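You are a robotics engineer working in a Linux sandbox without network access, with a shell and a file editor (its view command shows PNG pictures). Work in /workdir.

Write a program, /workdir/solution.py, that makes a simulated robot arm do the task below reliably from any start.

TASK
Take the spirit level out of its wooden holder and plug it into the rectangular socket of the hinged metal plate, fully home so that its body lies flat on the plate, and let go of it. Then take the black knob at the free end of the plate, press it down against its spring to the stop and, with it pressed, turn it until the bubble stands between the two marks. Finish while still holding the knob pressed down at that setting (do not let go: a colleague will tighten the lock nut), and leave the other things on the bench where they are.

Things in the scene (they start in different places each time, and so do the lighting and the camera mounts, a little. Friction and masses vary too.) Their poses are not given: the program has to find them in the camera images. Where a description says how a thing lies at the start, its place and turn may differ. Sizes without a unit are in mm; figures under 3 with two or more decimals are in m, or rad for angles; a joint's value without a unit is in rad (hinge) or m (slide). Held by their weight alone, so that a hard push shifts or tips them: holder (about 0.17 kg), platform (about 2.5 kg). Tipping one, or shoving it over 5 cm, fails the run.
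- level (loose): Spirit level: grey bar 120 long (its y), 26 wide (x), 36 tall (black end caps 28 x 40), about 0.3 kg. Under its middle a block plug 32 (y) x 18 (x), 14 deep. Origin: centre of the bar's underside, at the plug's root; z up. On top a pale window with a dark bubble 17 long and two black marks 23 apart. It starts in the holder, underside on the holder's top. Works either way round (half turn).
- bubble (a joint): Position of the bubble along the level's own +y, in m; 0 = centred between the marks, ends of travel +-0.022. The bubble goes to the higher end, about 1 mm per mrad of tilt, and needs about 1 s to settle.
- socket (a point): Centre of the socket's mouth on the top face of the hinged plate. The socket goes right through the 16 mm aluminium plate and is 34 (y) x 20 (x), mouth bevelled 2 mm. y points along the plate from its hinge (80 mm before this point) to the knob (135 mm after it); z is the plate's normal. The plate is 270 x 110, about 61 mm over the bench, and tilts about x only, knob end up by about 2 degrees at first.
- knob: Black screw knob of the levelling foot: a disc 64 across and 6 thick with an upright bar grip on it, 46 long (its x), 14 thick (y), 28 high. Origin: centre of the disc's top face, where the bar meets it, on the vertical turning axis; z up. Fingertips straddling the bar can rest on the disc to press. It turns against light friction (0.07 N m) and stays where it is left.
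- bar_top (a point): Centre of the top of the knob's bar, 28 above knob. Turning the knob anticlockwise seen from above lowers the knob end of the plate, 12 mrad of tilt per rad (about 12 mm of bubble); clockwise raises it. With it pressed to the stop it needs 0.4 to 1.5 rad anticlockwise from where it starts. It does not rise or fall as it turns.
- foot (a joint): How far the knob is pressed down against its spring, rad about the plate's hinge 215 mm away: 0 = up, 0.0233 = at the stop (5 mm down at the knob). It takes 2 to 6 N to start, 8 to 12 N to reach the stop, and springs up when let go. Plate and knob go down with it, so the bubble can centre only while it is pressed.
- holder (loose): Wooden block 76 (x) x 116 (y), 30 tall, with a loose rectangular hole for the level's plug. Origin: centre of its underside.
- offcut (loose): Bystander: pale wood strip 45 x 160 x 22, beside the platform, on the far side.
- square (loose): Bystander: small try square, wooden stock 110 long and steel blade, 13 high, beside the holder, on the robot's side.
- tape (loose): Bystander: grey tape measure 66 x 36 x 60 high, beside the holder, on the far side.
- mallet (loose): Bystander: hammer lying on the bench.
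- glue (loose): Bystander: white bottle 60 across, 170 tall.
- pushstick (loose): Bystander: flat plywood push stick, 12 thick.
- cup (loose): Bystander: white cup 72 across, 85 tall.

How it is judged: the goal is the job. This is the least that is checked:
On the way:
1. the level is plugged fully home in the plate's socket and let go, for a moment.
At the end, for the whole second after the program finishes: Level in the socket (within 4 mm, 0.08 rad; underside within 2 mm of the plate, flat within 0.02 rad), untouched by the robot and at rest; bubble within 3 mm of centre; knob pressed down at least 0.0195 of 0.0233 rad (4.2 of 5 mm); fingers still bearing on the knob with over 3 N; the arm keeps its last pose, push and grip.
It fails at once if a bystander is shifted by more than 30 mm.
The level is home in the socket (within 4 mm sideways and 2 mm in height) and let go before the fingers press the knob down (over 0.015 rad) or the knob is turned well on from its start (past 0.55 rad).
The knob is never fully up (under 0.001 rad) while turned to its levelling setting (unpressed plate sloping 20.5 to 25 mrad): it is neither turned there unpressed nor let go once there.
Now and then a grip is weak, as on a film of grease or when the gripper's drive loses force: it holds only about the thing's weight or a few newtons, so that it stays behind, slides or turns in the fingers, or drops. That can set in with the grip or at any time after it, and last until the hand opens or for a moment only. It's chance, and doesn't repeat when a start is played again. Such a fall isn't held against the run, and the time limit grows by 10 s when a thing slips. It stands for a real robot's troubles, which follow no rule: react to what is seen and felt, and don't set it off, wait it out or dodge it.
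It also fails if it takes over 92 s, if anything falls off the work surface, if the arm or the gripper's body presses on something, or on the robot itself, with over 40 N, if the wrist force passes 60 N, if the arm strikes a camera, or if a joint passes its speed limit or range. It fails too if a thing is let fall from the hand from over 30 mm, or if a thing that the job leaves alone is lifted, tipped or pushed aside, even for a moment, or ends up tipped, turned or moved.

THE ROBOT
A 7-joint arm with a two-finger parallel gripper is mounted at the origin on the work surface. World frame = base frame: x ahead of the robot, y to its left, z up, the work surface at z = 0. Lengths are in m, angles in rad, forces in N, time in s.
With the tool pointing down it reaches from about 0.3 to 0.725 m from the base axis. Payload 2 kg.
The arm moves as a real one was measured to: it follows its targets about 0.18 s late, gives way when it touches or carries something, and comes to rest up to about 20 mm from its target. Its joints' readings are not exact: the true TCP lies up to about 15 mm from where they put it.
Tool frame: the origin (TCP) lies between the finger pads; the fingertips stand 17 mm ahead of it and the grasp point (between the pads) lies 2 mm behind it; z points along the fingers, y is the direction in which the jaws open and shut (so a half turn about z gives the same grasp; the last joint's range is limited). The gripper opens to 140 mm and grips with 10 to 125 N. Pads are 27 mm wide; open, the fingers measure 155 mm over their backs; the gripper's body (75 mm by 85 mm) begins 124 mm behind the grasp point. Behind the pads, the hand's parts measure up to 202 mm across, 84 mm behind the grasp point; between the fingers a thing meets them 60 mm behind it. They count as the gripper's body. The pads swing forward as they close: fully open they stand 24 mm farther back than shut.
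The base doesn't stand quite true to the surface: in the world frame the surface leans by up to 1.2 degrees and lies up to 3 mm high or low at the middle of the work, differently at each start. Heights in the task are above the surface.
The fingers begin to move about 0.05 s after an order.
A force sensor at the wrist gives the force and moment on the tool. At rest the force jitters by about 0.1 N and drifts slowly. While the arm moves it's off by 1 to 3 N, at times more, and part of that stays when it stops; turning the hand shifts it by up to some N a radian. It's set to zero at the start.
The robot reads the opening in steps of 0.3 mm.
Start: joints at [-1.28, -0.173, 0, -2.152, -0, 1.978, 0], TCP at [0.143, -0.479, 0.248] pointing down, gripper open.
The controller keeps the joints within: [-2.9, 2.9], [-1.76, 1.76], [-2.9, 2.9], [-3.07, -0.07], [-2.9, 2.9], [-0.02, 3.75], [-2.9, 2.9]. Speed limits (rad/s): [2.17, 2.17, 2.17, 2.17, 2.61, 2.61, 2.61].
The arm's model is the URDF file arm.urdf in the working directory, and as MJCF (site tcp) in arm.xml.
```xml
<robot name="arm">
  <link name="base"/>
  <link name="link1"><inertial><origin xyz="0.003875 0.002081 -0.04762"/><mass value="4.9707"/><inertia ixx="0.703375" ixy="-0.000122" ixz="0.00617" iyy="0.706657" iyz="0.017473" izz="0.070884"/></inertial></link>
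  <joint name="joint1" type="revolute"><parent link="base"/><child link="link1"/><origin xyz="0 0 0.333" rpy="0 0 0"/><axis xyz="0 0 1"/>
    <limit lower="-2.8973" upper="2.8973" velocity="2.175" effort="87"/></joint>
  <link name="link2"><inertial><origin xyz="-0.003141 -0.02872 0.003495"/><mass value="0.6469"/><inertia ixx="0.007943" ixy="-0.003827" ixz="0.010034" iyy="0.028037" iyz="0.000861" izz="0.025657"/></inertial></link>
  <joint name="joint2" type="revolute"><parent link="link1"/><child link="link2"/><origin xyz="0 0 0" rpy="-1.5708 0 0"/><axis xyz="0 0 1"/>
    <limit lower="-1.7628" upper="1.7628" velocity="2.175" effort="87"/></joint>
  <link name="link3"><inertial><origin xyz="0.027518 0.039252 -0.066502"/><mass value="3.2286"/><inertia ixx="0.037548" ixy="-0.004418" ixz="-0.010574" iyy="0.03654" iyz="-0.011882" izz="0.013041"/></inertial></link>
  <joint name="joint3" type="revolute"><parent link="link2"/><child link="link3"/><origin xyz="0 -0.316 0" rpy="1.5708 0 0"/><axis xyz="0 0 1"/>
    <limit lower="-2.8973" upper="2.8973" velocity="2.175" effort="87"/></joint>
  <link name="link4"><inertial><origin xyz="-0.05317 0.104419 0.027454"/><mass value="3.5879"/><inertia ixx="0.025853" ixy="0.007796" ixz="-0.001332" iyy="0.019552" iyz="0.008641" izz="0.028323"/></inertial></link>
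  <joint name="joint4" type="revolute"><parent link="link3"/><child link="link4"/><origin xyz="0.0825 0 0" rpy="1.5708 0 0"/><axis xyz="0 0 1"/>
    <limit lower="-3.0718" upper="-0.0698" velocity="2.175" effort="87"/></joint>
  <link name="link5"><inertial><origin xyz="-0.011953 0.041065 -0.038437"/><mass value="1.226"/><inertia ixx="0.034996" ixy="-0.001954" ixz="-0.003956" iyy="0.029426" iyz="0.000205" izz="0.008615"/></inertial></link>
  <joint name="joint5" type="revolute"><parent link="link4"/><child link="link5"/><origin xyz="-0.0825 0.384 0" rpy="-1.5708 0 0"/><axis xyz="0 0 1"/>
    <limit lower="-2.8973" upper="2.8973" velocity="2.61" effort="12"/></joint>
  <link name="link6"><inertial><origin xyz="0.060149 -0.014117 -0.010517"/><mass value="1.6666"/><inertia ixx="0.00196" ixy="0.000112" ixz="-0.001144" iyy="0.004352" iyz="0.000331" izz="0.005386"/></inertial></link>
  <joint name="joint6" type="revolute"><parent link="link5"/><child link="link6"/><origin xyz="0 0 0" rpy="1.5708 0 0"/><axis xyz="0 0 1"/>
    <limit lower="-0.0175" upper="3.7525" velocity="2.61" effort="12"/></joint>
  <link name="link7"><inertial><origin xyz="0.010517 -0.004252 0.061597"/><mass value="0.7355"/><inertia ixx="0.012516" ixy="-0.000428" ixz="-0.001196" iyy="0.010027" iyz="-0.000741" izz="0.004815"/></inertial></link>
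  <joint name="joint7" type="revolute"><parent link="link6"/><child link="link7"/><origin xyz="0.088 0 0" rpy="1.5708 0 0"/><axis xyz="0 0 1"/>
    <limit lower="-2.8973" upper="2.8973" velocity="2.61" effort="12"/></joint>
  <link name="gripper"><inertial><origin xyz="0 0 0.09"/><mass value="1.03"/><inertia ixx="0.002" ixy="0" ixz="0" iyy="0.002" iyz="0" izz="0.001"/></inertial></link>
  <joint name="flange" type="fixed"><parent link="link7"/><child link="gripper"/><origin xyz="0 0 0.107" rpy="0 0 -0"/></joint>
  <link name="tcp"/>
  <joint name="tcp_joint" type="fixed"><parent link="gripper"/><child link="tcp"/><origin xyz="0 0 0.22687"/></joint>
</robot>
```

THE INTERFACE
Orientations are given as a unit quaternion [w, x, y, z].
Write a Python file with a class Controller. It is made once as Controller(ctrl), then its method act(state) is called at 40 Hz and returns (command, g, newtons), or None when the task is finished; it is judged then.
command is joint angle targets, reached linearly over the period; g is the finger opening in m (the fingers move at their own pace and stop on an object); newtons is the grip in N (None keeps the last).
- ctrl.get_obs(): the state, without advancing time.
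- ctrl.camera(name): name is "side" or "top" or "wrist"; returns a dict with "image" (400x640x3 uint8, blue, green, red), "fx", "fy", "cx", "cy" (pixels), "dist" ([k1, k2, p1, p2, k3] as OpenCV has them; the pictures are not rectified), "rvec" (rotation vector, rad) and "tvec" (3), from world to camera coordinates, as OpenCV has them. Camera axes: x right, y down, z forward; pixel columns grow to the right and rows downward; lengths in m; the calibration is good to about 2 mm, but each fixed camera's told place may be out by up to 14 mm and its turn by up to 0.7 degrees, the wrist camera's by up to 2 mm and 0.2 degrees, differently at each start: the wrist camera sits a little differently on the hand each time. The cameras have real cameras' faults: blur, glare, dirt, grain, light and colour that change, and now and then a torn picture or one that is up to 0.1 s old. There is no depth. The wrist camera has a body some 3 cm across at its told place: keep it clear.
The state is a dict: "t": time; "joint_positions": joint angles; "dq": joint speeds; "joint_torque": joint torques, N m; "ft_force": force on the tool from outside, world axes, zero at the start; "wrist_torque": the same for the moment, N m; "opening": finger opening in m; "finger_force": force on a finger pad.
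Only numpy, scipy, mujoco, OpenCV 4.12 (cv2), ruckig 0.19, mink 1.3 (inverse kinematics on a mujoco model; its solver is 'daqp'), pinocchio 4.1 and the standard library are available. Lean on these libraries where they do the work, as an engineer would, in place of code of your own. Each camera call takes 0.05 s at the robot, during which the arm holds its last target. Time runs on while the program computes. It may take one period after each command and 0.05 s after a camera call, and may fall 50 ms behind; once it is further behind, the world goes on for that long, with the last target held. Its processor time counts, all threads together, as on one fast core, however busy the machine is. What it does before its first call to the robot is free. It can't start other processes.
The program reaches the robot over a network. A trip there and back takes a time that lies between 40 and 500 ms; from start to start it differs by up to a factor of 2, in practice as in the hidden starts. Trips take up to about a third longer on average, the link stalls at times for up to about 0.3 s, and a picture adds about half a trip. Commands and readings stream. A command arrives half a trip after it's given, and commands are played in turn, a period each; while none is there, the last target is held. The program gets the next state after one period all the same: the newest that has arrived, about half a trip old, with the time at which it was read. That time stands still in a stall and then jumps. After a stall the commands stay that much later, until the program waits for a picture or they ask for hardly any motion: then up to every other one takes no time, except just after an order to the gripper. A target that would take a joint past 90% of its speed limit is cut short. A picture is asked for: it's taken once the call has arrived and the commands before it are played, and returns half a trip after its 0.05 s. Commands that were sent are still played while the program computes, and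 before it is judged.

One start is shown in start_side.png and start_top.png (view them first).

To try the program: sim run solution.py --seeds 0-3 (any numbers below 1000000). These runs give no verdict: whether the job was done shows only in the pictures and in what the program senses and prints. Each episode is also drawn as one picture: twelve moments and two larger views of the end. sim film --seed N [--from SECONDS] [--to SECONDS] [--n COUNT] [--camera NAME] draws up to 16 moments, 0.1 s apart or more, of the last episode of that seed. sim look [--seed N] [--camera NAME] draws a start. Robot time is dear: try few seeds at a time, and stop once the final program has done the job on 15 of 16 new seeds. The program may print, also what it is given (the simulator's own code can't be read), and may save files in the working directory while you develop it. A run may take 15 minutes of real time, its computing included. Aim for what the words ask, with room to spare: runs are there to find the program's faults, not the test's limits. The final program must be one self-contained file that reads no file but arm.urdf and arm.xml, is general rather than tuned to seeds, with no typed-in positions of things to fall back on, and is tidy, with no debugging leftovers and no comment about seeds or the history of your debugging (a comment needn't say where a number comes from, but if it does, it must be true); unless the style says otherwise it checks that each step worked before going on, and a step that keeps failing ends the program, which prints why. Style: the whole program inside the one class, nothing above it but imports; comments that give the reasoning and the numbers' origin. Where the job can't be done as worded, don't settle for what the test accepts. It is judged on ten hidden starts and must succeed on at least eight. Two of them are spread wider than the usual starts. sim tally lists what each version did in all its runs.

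```bash
cd /workdir; ls -la; cat arm.xml; sim --help; nproc
```

View /workdir/start_side.png

View /workdir/start_top.png

```text
total 584
drwxr-xr-x  3 agent agent   4096 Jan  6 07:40 .
drwxr-xr-x 23 root  root    4096 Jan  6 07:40 ..
-rw-r--r--  1 agent agent   3564 Jan  1  1970 arm.urdf
-rw-r--r--  1 agent agent   2534 Jan  1  1970 arm.xml
drwxr-xr-x  2 agent agent   4096 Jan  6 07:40 pics
-rw-r--r--  1 agent agent 330125 Jan  1  1970 start_side.png
-rw-r--r--  1 agent agent 245202 Jan  1  1970 start_top.png
<mujoco model="arm">
  <compiler angle="radian" eulerseq="XYZ"/>
  <worldbody>
    <body name="link1" pos="0 0 0.333" euler="0 0 0">
      <joint name="joint1" axis="0 0 1" range="-2.8973 2.8973" armature="0.161"/>
      <inertial pos="0.003875 0.002081 -0.04762" mass="4.9707" fullinertia="0.703375 0.706657 0.070884 -0.000122 0.00617 0.017473"/>
      <body name="link2" pos="0 0 0" euler="-1.5708 0 0">
        <joint name="joint2" axis="0 0 1" range="-1.7628 1.7628" armature="0.236"/>
        <inertial pos="-0.003141 -0.02872 0.003495" mass="0.6469" fullinertia="0.007943 0.028037 0.025657 -0.003827 0.010034 0.000861"/>
        <body name="link3" pos="0 -0.316 0" euler="1.5708 0 0">
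          <joint name="joint3" axis="0 0 1" range="-2.8973 2.8973" armature="0.154"/>
          <inertial pos="0.027518 0.039252 -0.066502" mass="3.2286" fullinertia="0.037548 0.03654 0.013041 -0.004418 -0.010574 -0.011882"/>
          <body name="link4" pos="0.0825 0 0" euler="1.5708 0 0">
            <joint name="joint4" axis="0 0 1" range="-3.0718 -0.0698" armature="0.104"/>
            <inertial pos="-0.05317 0.104419 0.027454" mass="3.5879" fullinertia="0.025853 0.019552 0.028323 0.007796 -0.001332 0.008641"/>
            <body name="link5" pos="-0.0825 0.384 0" euler="-1.5708 0 0">
              <joint name="joint5" axis="0 0 1" range="-2.8973 2.8973" armature="0.0567"/>
              <inertial pos="-0.011953 0.041065 -0.038437" mass="1.226" fullinertia="0.034996 0.029426 0.008615 -0.001954 -0.003956 0.000205"/>
              <body name="link6" pos="0 0 0" euler="1.5708 0 0">
                <joint name="joint6" axis="0 0 1" range="-0.0175 3.7525" armature="0.0485"/>
                <inertial pos="0.060149 -0.014117 -0.010517" mass="1.6666" fullinertia="0.00196 0.004352 0.005386 0.000112 -0.001144 0.000331"/>
                <body name="link7" pos="0.088 0 0" euler="1.5708 0 0">
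                  <joint name="joint7" axis="0 0 1" range="-2.8973 2.8973" armature="0.033"/>
                  <inertial pos="0.010517 -0.004252 0.061597" mass="0.7355" fullinertia="0.012516 0.010027 0.004815 -0.000428 -0.001196 -0.000741"/>
                  <body name="gripper" pos="0 0 0.107" euler="0 0 -0">
                    <inertial pos="0 0 0.090" mass="1.03" diaginertia="0.002 0.002 0.001"/>
                    <site name="tcp" pos="0 0 0.22687"/>
                  </body>
                </body>
              </body>
            </body>
          </body>
        </body>
      </body>
    </body>
  </worldbody>
</mujoco>usage: sim [-h] {run,look,film,tally} ...

positional arguments:
  {run,look,film,tally}

options:
  -h, --help            show this help message and exit
4
```

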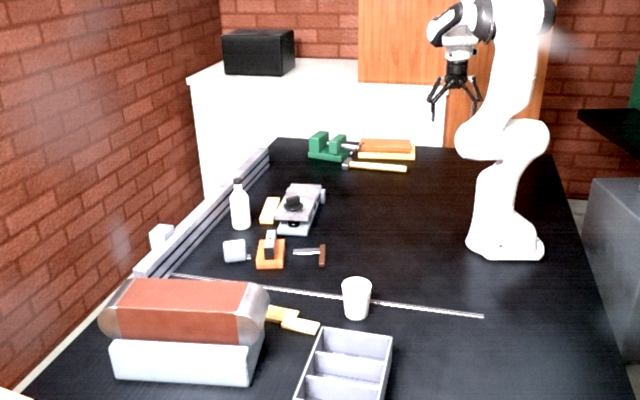

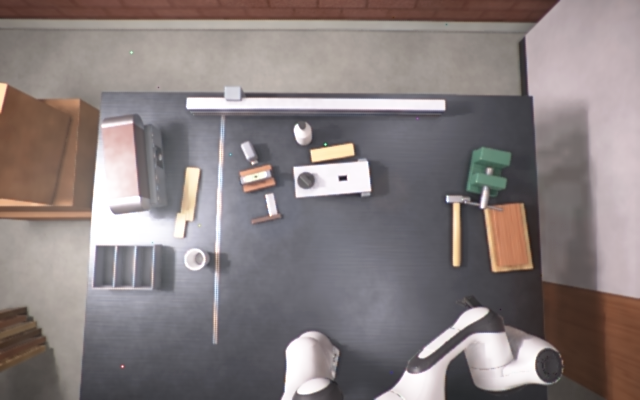

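```bash
cd /workdir; for c in run look film tally; do sim $c --help; done; sim tally; ls pics; python3 -V; python3 -c "import matplotlib"
```

```bash
cd /workdir; sim look --seed 1 --camera wrist; for s in 1 2 3 4 5 6; do sim look --seed $s --camera top; done; ls pics
```

```text
usage: sim run [-h] [--seeds SEEDS] [--film] program

positional arguments:
  program

options:
  -h, --help     show this help message and exit
  --seeds SEEDS
  --film
usage: sim look [-h] [--seed SEED] [--camera CAMERA]

options:
  -h, --help       show this help message and exit
  --seed SEED
  --camera CAMERA
usage: sim film [-h] [--seed SEED] [--from START] [--to STOP] [--n N]
                [--camera CAMERA]

options:
  -h, --help       show this help message and exit
  --seed SEED
  --from START
  --to STOP
  --n N
  --camera CAMERA
usage: sim tally [-h] [program]

positional arguments:
  program

options:
  -h, --help  show this help message and exit
no runs yet
Python 3.13.15
Traceback (most recent call last):
  File "<string>", line 1, in <module>
    import matplotlib
ModuleNotFoundError: No module named 'matplotlib'
```

```text
picture: /workdir/pics/look_1.png
picture: /workdir/pics/look_2.png
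picture: /workdir/pics/look_3.png
picture: /workdir/pics/look_4.png
picture: /workdir/pics/look_5.png
picture: /workdir/pics/look_6.png
picture: /workdir/pics/look_7.png
look_1.png
look_2.png
look_3.png
look_4.png
look_5.png
look_6.png
look_7.png
```

```bash
cd /workdir; python3 -c "
import cv2,numpy as np
I=[cv2.imread(f'pics/look_{i}.png') for i in range(1,8)]
print([i.shape for i in I])
cv2.imwrite('m.png',np.vstack([np.hstack(I[1:4]),np.hstack(I[4:7])]))"
```

View /workdir/m.png

View /workdir/pics/look_1.png

```text
[(400, 640, 3), (400, 640, 3), (400, 640, 3), (400, 640, 3), (400, 640, 3), (400, 640, 3), (400, 640, 3)]
```

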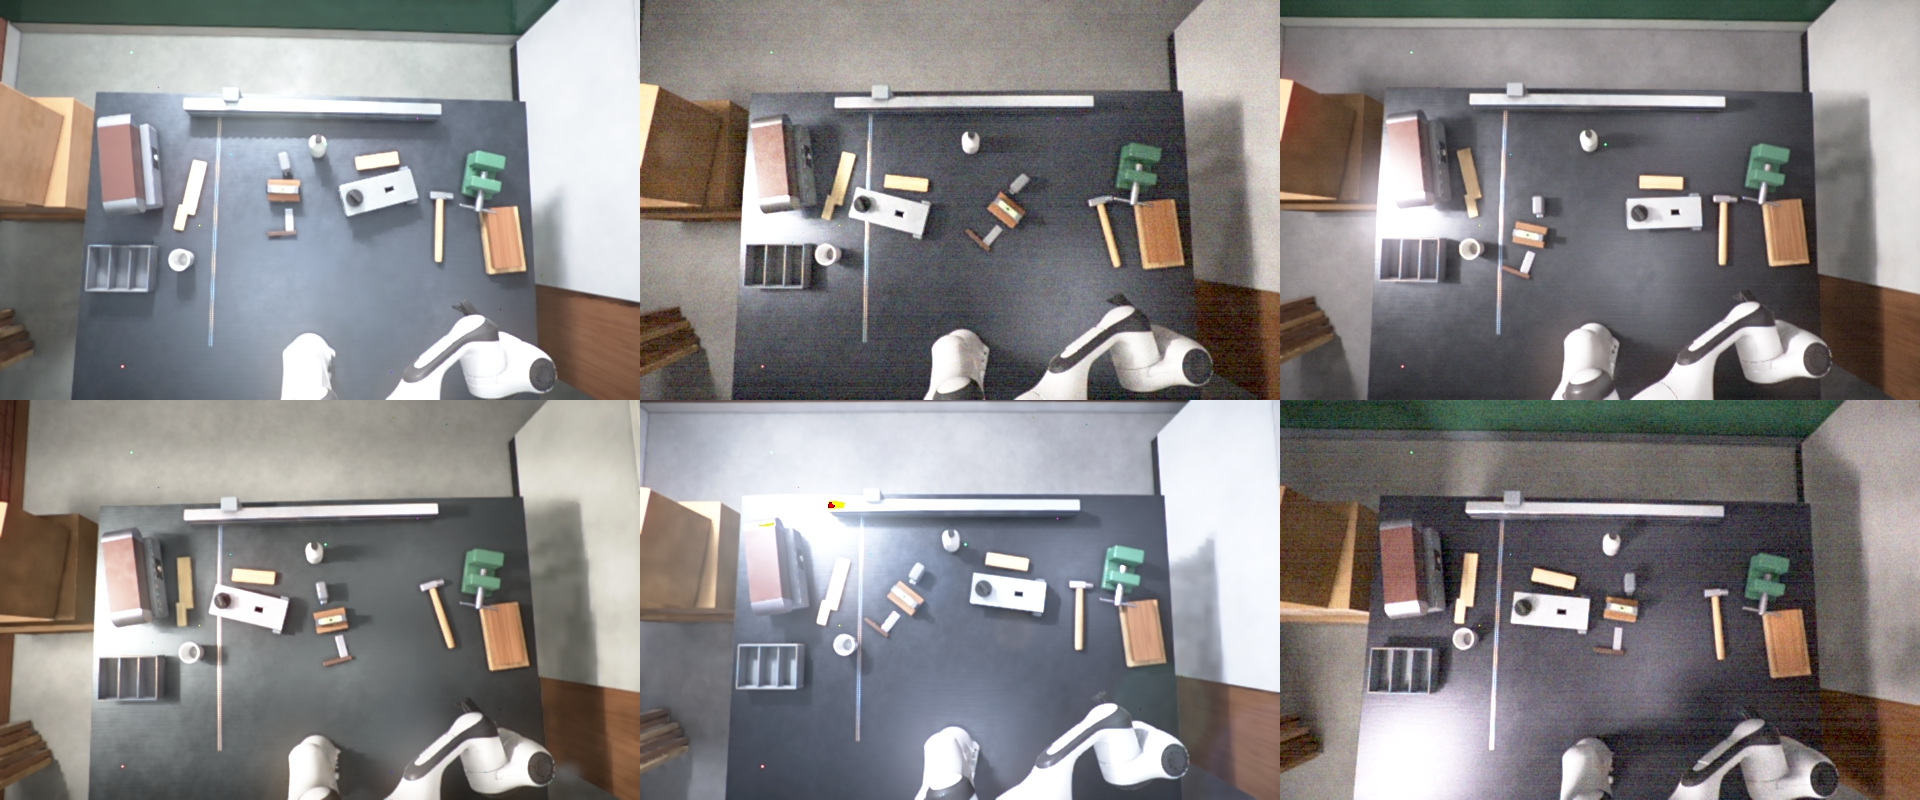

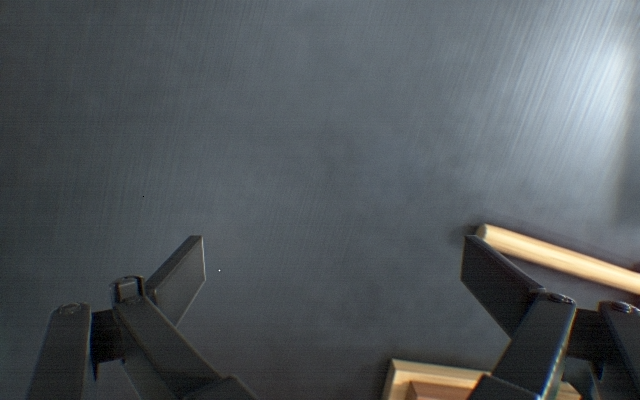

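```bash
cd /workdir; mkdir -p dev; cat > dev/probe0.py <<'E'
import numpy as np, mujoco, cv2, pickle, time
from scipy.spatial.transform import Rotation as R
class Controller:
    def __init__(s,ctrl):
        s.c=ctrl; s.m=mujoco.MjModel.from_xml_path('arm.xml'); s.d=mujoco.MjData(s.m)
        s.g=s.run(); s.log=[]; s.pics=[]
    def fk(s,q):
        s.d.qpos[:]=q; mujoco.mj_kinematics(s.m,s.d); mujoco.mj_comPos(s.m,s.d)
        return s.d.site_xpos[0].copy(), s.d.site_xmat[0].reshape(3,3).copy()
    def pic(s,n):
        t0=s.st['t']; c=s.c.camera(n); o=s.c.get_obs(); s.pics.append((n,c,o)); 
        p,Rt=s.fk(o['joint_positions']); Rc=cv2.Rodrigues(np.array(c['rvec']))[0]; pc=-Rc.T@np.array(c['tvec']).ravel()
        print(n,t0,o['t'],{k:v for k,v in c.items() if k!='image'},'pos',pc)
        if n=='wrist': print(' intool',Rt.T@(pc-p),Rt.T@Rc.T,p,Rt)
    def run(s):
        print(s.st)
        for n in ('top','side','wrist'): s.pic(n)
        q=np.array(s.st['joint_positions'])
        for i in range(10): yield q,0.14,None
        s.pic('wrist')
        pickle.dump((s.pics,s.log),open('dev/p0.pkl','wb'))
    def act(s,st):
        s.st=st; s.log.append(st)
        return next(s.g,None)
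E
sim run dev/probe0.py --seeds 1
```

```text
seed 1: ran (2.02 s)
  peaks (forces smoothed over 0.04 s; joint_speed as a share of its limit): {'wrist_N': 0.22, 'joint_speed': 0.01}
  printed:
    {'t': 0.0, 'joint_positions': array([-1.27999679e+00, -1.66736590e-01, -4.43186317e-05, -2.15087928e+00,
            1.38829280e-06,  1.97847178e+00, -2.09656941e-06]), 'dq': array([-0.00174244, -0.00027626,  0.00241577,  0.00186287,  0.00135767,
            0.00174622,  0.00105285]), 'joint_torque': array([  0.43000215, -26.69470427,   0.35287825,  24.3323172 ,
             0.67077144,   2.65584895,  -0.08006717]), 'ft_force': array([0., 0., 0.]), 'wrist_torque': array([ 0.00643656, -0.01472655,  0.004357  ]), 'finger_force': 0.0, 'opening': 0.14014400000000002}
    top 0.0 0.0917 {'fx': 391.42, 'fy': 390.97, 'cx': 319.06, 'cy': 198.53, 'dist': array([-0.05472,  0.0615 ,  0.0004 ,  0.00075, -0.02051]), 'rvec': array([ 2.19729528, -2.16324182,  0.12010343]), 'tvec': array([-0.01895221,  0.55311193,  1.41663137])} pos [0.41701461 0.01107032 1.46257058]
    side 0.0 0.2167 {'fx': 537.22, 'fy': 537.22, 'cx': 319.5, 'cy': 199.5, 'dist': array([0., 0., 0., 0., 0.]), 'rvec': array([ 0.33223629, -2.53841982,  1.60809119]), 'tvec': array([0.51228138, 0.16273252, 1.64461143])} pos [0.16141065 1.50186132 0.84381278]
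    wrist 0.0 0.3333 {'fx': 392.96, 'fy': 391.87, 'cx': 312.03, 'cy': 202.01, 'dist': array([-0.05149,  0.05464, -0.00058,  0.00043, -0.01781]), 'rvec': array([-2.88071167, -0.42321153, -0.04926211]), 'tvec': array([ 0.01206578, -0.51413363,  0.34321984])} pos [ 0.10967131 -0.40709739  0.45224192]
     intool [-0.07953681  0.01163959 -0.20653534] [[-9.82933003e-04  9.71887047e-01  2.35445539e-01]
     [-9.99999515e-01 -9.70298718e-04 -1.69515934e-04]
     [ 6.37021643e-05 -2.35445592e-01  9.71887529e-01]] [ 0.14329162 -0.47883591  0.24525957] [[ 2.86666089e-01 -9.58029217e-01 -1.60396221e-03]
     [-9.58013812e-01 -2.86670575e-01  5.43305153e-03]
     [-5.66483087e-03 -2.08536834e-05 -9.99983954e-01]]
    wrist 0.5833 0.7083 {'fx': 392.96, 'fy': 391.87, 'cx': 312.03, 'cy': 202.01, 'dist': array([-0.05149,  0.05464, -0.00058,  0.00043, -0.01781]), 'rvec': array([-2.88319779, -0.4235765 , -0.0487649 ]), 'tvec': array([ 0.01206494, -0.51331317,  0.34341258])} pos [ 0.10975751 -0.4073852   0.45117486]
     intool [-0.07971341  0.01163809 -0.20714587] [[-9.84699861e-04  9.71545318e-01  2.36851697e-01]
     [-9.99999513e-01 -9.71890133e-04 -1.70841393e-04]
     [ 6.42136716e-05 -2.36851749e-01  9.71545802e-01]] [ 0.14318878 -0.47849839  0.24327021] [[ 2.86655657e-01 -9.58029748e-01 -2.74526811e-03]
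     [-9.57985152e-01 -2.86668802e-01  9.24370025e-03]
     [-9.64272254e-03 -1.98328823e-05 -9.99953508e-01]]
seed 1 drawn, picture: /workdir/pics/film_1_1.png
1 run
```

```bash
cd /workdir; mkdir -p dev/top; for s in $(seq 0 29); do f=$(sim look --seed $s --camera top | awk '{print $2}'); mv $f dev/top/$s.png; done; sim tally
python3 -c "
import cv2,numpy as np
I=[cv2.resize(cv2.imread(f'dev/top/{i}.png')[110:290,170:470],None,fx=1.3,fy=1.3,interpolation=cv2.INTER_CUBIC) for i in range(30)]
cv2.imwrite('m.png',np.vstack([np.hstack(I[i:i+5]) for i in range(0,30,5)]))"
```

View /workdir/m.png

```text
version 1, dev/probe0.py: 1 runs, on seeds 1; peak wrist force 0 N, highest fall 0 mm, largest shift of a thing to be left alone 0 mm
The program as it stands hasn't run.
```

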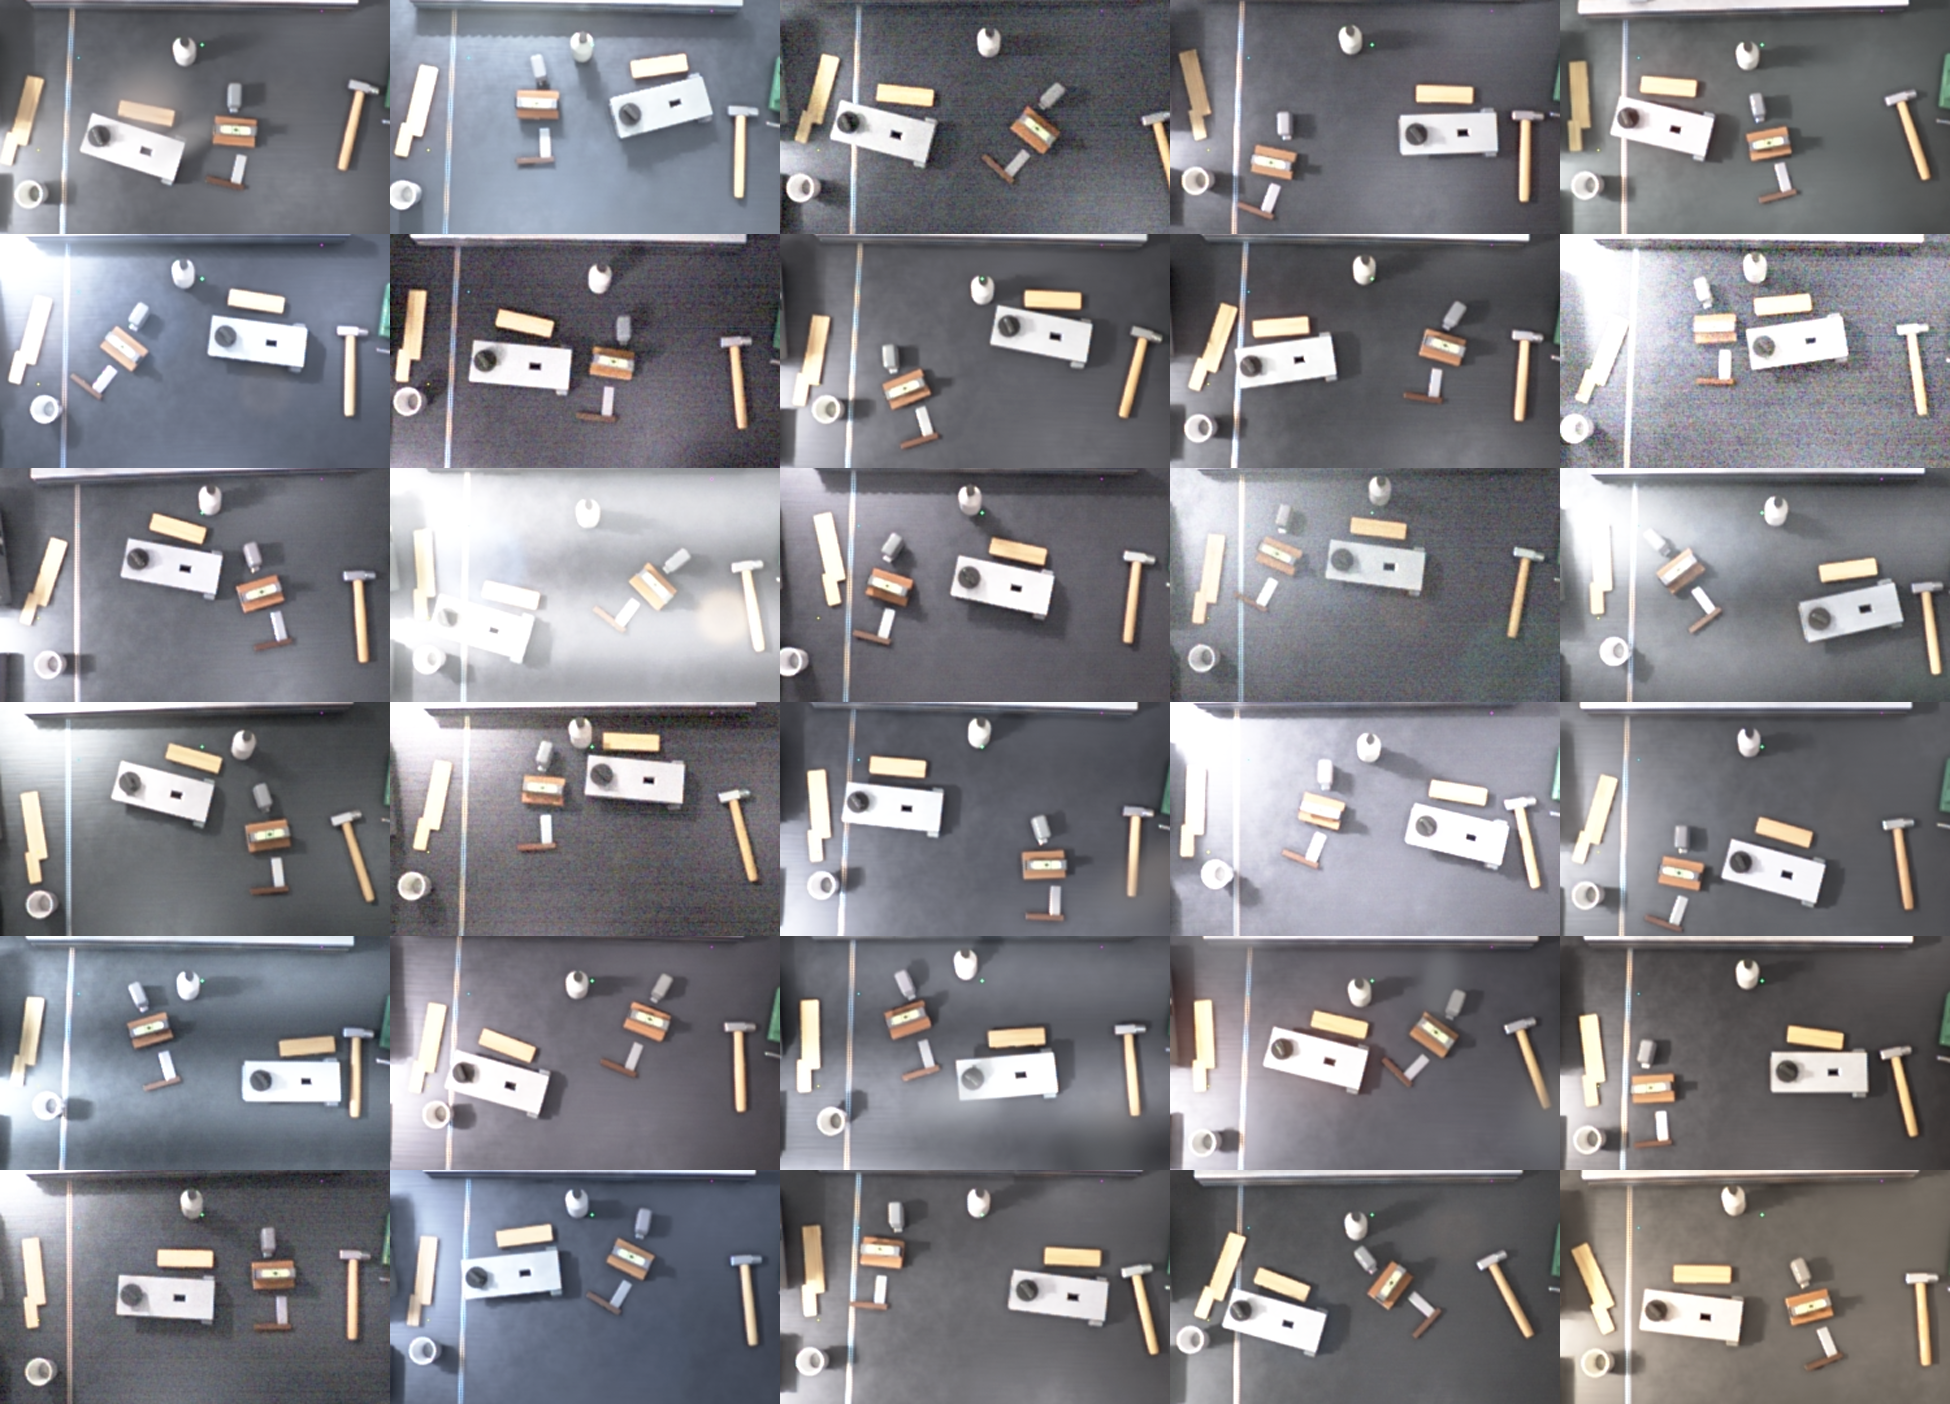

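```bash
cd /workdir; cat > dev/topdet.py <<'E'
import numpy as np, cv2, pickle, time
def project(cam,P):
    Rc=cv2.Rodrigues(np.asarray(cam['rvec'],float))[0]
    X=P@Rc.T+np.ravel(cam['tvec']); x=X[...,0]/X[...,2]; y=X[...,1]/X[...,2]
    k1,k2,p1,p2,k3=cam['dist']; r=np.minimum(x*x+y*y,1.5); f=1+r*(k1+r*(k2+r*k3))
    return np.stack([cam['fx']*(x*f+2*p1*x*y+p2*(r+2*x*x))+cam['cx'],cam['fy']*(y*f+p1*(r+2*y*y)+2*p2*x*y)+cam['cy']],-1)
res=.004
xs=np.arange(.18,.88,res); ys=np.arange(-.58,.58,res)
def rect(cam,z):
    X,Y=np.meshgrid(xs,ys,indexing='ij'); uv=project(cam,np.stack([X,Y,X*0+z],-1)).astype(np.float32)
    return cv2.remap(cv2.GaussianBlur(cam['image'].astype(np.float32),(0,0),.7),uv,None,cv2.INTER_LINEAR)
def search(imgs,paint,half,yaws):
    g=np.arange(-half,half+1)*res; X,Y=np.meshgrid(g,g,indexing='ij'); best=[]
    for a in yaws:
        u=np.cos(a)*X+np.sin(a)*Y; v=-np.sin(a)*X+np.cos(a)*Y
        sc=0
        for im,(T,M) in zip(imgs,paint(u,v)):
            M=M.astype(np.float32); T=cv2.GaussianBlur(T.astype(np.float32),(0,0),.8); n=M.sum(); T=(T-(T*M).sum()/n)*M; T/=np.linalg.norm(T)
            f=lambda I,K: cv2.filter2D(I,-1,K)
            var=f(im*im,M)-f(im,M)**2/n
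            sc=sc+f(im,T)/np.sqrt(np.maximum(var,0)+n*4)/len(imgs)
        i,j=np.unravel_index(sc.argmax(),sc.shape); best.append((sc[i,j],xs[i],ys[j],a))
    return max(best)
def box(u,v,a,b): return (abs(u)<a)&(abs(v)<b)
def plate(u,v):
    v=v+.045
    T=box(u,v-.045,.055,.135)&~box(u,v,.01,.017)&(np.hypot(u,v-.135)>.032)
    return [(T,box(u,v-.045,.07,.15)),(T,box(u,v-.06,.048,.11))]
def holder(u,v):
    return [(box(u,v,.038,.058)&(abs(u)>.013),box(u,v,.06,.08)),(box(u,v,.038,.058)*.6+box(u,v,.01,.045)*.4,box(u,v,.055,.075))]
def det(cam):
    I=rect(cam,.061); g=I.mean(2)
    p=search([g,g],plate,42,np.arange(-np.pi,np.pi,.1))
    I=rect(cam,.04)
    h=search([I[...,2]-I[...,0],I.mean(2)],holder,25,np.arange(-np.pi/2,np.pi/2,.1))
    return p,h
if __name__=='__main__':
    cam=pickle.load(open('dev/p0.pkl','rb'))[0][0][1]; O=[]; cv2.setNumThreads(1)
    for s in range(30):
        cam['image']=im=cv2.imread(f'dev/top/{s}.png'); t=time.time(); p,h=det(cam); print(s,np.round(p,3),np.round(h,3),round(time.time()-t,2))
        for (sc,x,y,a),z,(w,l) in ((p,.061,(.055,.135)),(h,.04,(.038,.058))):
            P=np.array([[x+np.cos(a)*u-np.sin(a)*v,y+np.sin(a)*u+np.cos(a)*v,z] for u,v in((w,l),(w,-l),(-w,-l),(-w,l))])
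            cv2.polylines(im,[project(cam,P).round().astype(np.int32)],True,(0,0,255))
        O.append(im[110:290,170:470])
    cv2.imwrite('m.png',np.vstack([np.hstack(O[i:i+5]) for i in range(0,30,5)]))
E
python3 dev/topdet.py
```

View /workdir/m.png

```text
0 [ 0.911  0.46   0.16  -0.342] [ 0.915  0.512 -0.124 -0.071] 1.66
1 [ 0.937  0.58  -0.224  0.258] [0.794 0.584 0.124 0.029] 1.64
2 [ 0.916  0.504  0.248 -0.242] [ 0.875  0.516 -0.18  -0.671] 1.59
3 [ 0.942  0.504 -0.244  0.058] [ 0.932  0.416  0.244 -0.171] 1.64
4 [ 0.924  0.516  0.248 -0.242] [ 0.915  0.476 -0.052  0.229] 1.63
5 [ 0.948  0.576 -0.184 -0.142] [ 0.912  0.552  0.188 -0.671] 1.62
6 [ 0.907  0.504  0.168 -0.142] [ 0.879  0.516 -0.088 -0.171] 1.68
7 [ 0.92   0.596 -0.196 -0.242] [0.89  0.44  0.18  0.429] 1.7
8 [0.935 0.512 0.212 0.158] [ 0.894  0.564 -0.232 -0.271] 1.75
9 [ 0.94   0.572 -0.128  0.158] [0.822 0.612 0.104 0.129] 1.71
10 [ 0.935  0.6    0.056 -0.142] [ 0.929  0.528 -0.196  0.329] 1.73
11 [ 0.71   0.428  0.276 -0.242] [ 0.829  0.548 -0.204 -0.771] 1.67
12 [ 0.931  0.548 -0.084 -0.242] [ 0.851  0.54   0.228 -0.271] 1.62
13 [ 0.921  0.604 -0.036 -0.142] [ 0.795  0.628  0.232 -0.371] 1.67
14 [ 0.942  0.476 -0.276  0.258] [0.702 0.588 0.2   0.629] 1.62
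15 [ 0.931  0.624  0.084 -0.242] [ 0.868  0.508 -0.216  0.129] 1.6
16 [ 0.921  0.66  -0.148 -0.042] [ 0.831  0.632  0.108 -0.071] 1.69
17 [ 0.931  0.576  0.22  -0.142] [ 0.928  0.424 -0.208  0.029] 1.7
18 [ 0.915  0.508 -0.268 -0.242] [ 0.783  0.572  0.112 -0.271] 1.59
19 [ 0.962  0.404 -0.064 -0.242] [ 0.896  0.392  0.192 -0.171] 1.67
20 [ 0.91   0.472 -0.284 -0.042] [0.843 0.612 0.116 0.329] 1.69
21 [ 0.895  0.464  0.232 -0.242] [ 0.895  0.644 -0.188 -0.371] 1.63
22 [ 0.907  0.484 -0.096  0.058] [0.852 0.64  0.18  0.329] 1.65
23 [ 0.945  0.532  0.128 -0.242] [ 0.818  0.604 -0.204 -0.571] 1.64
24 [ 0.909  0.496 -0.192 -0.042] [0.846 0.444 0.268 0.029] 1.66
25 [ 0.939  0.516  0.072 -0.042] [ 0.864  0.588 -0.232  0.029] 1.7
26 [0.886 0.58  0.196 0.158] [ 0.917  0.632 -0.14  -0.471] 1.69
27 [ 0.942  0.528 -0.244 -0.142] [ 0.803  0.644  0.252 -0.071] 1.6
28 [ 0.928  0.452  0.24  -0.242] [ 0.878  0.556 -0.084  0.929] 1.62
29 [ 0.916  0.464  0.164 -0.142] [ 0.904  0.496 -0.164  0.229] 1.67
```

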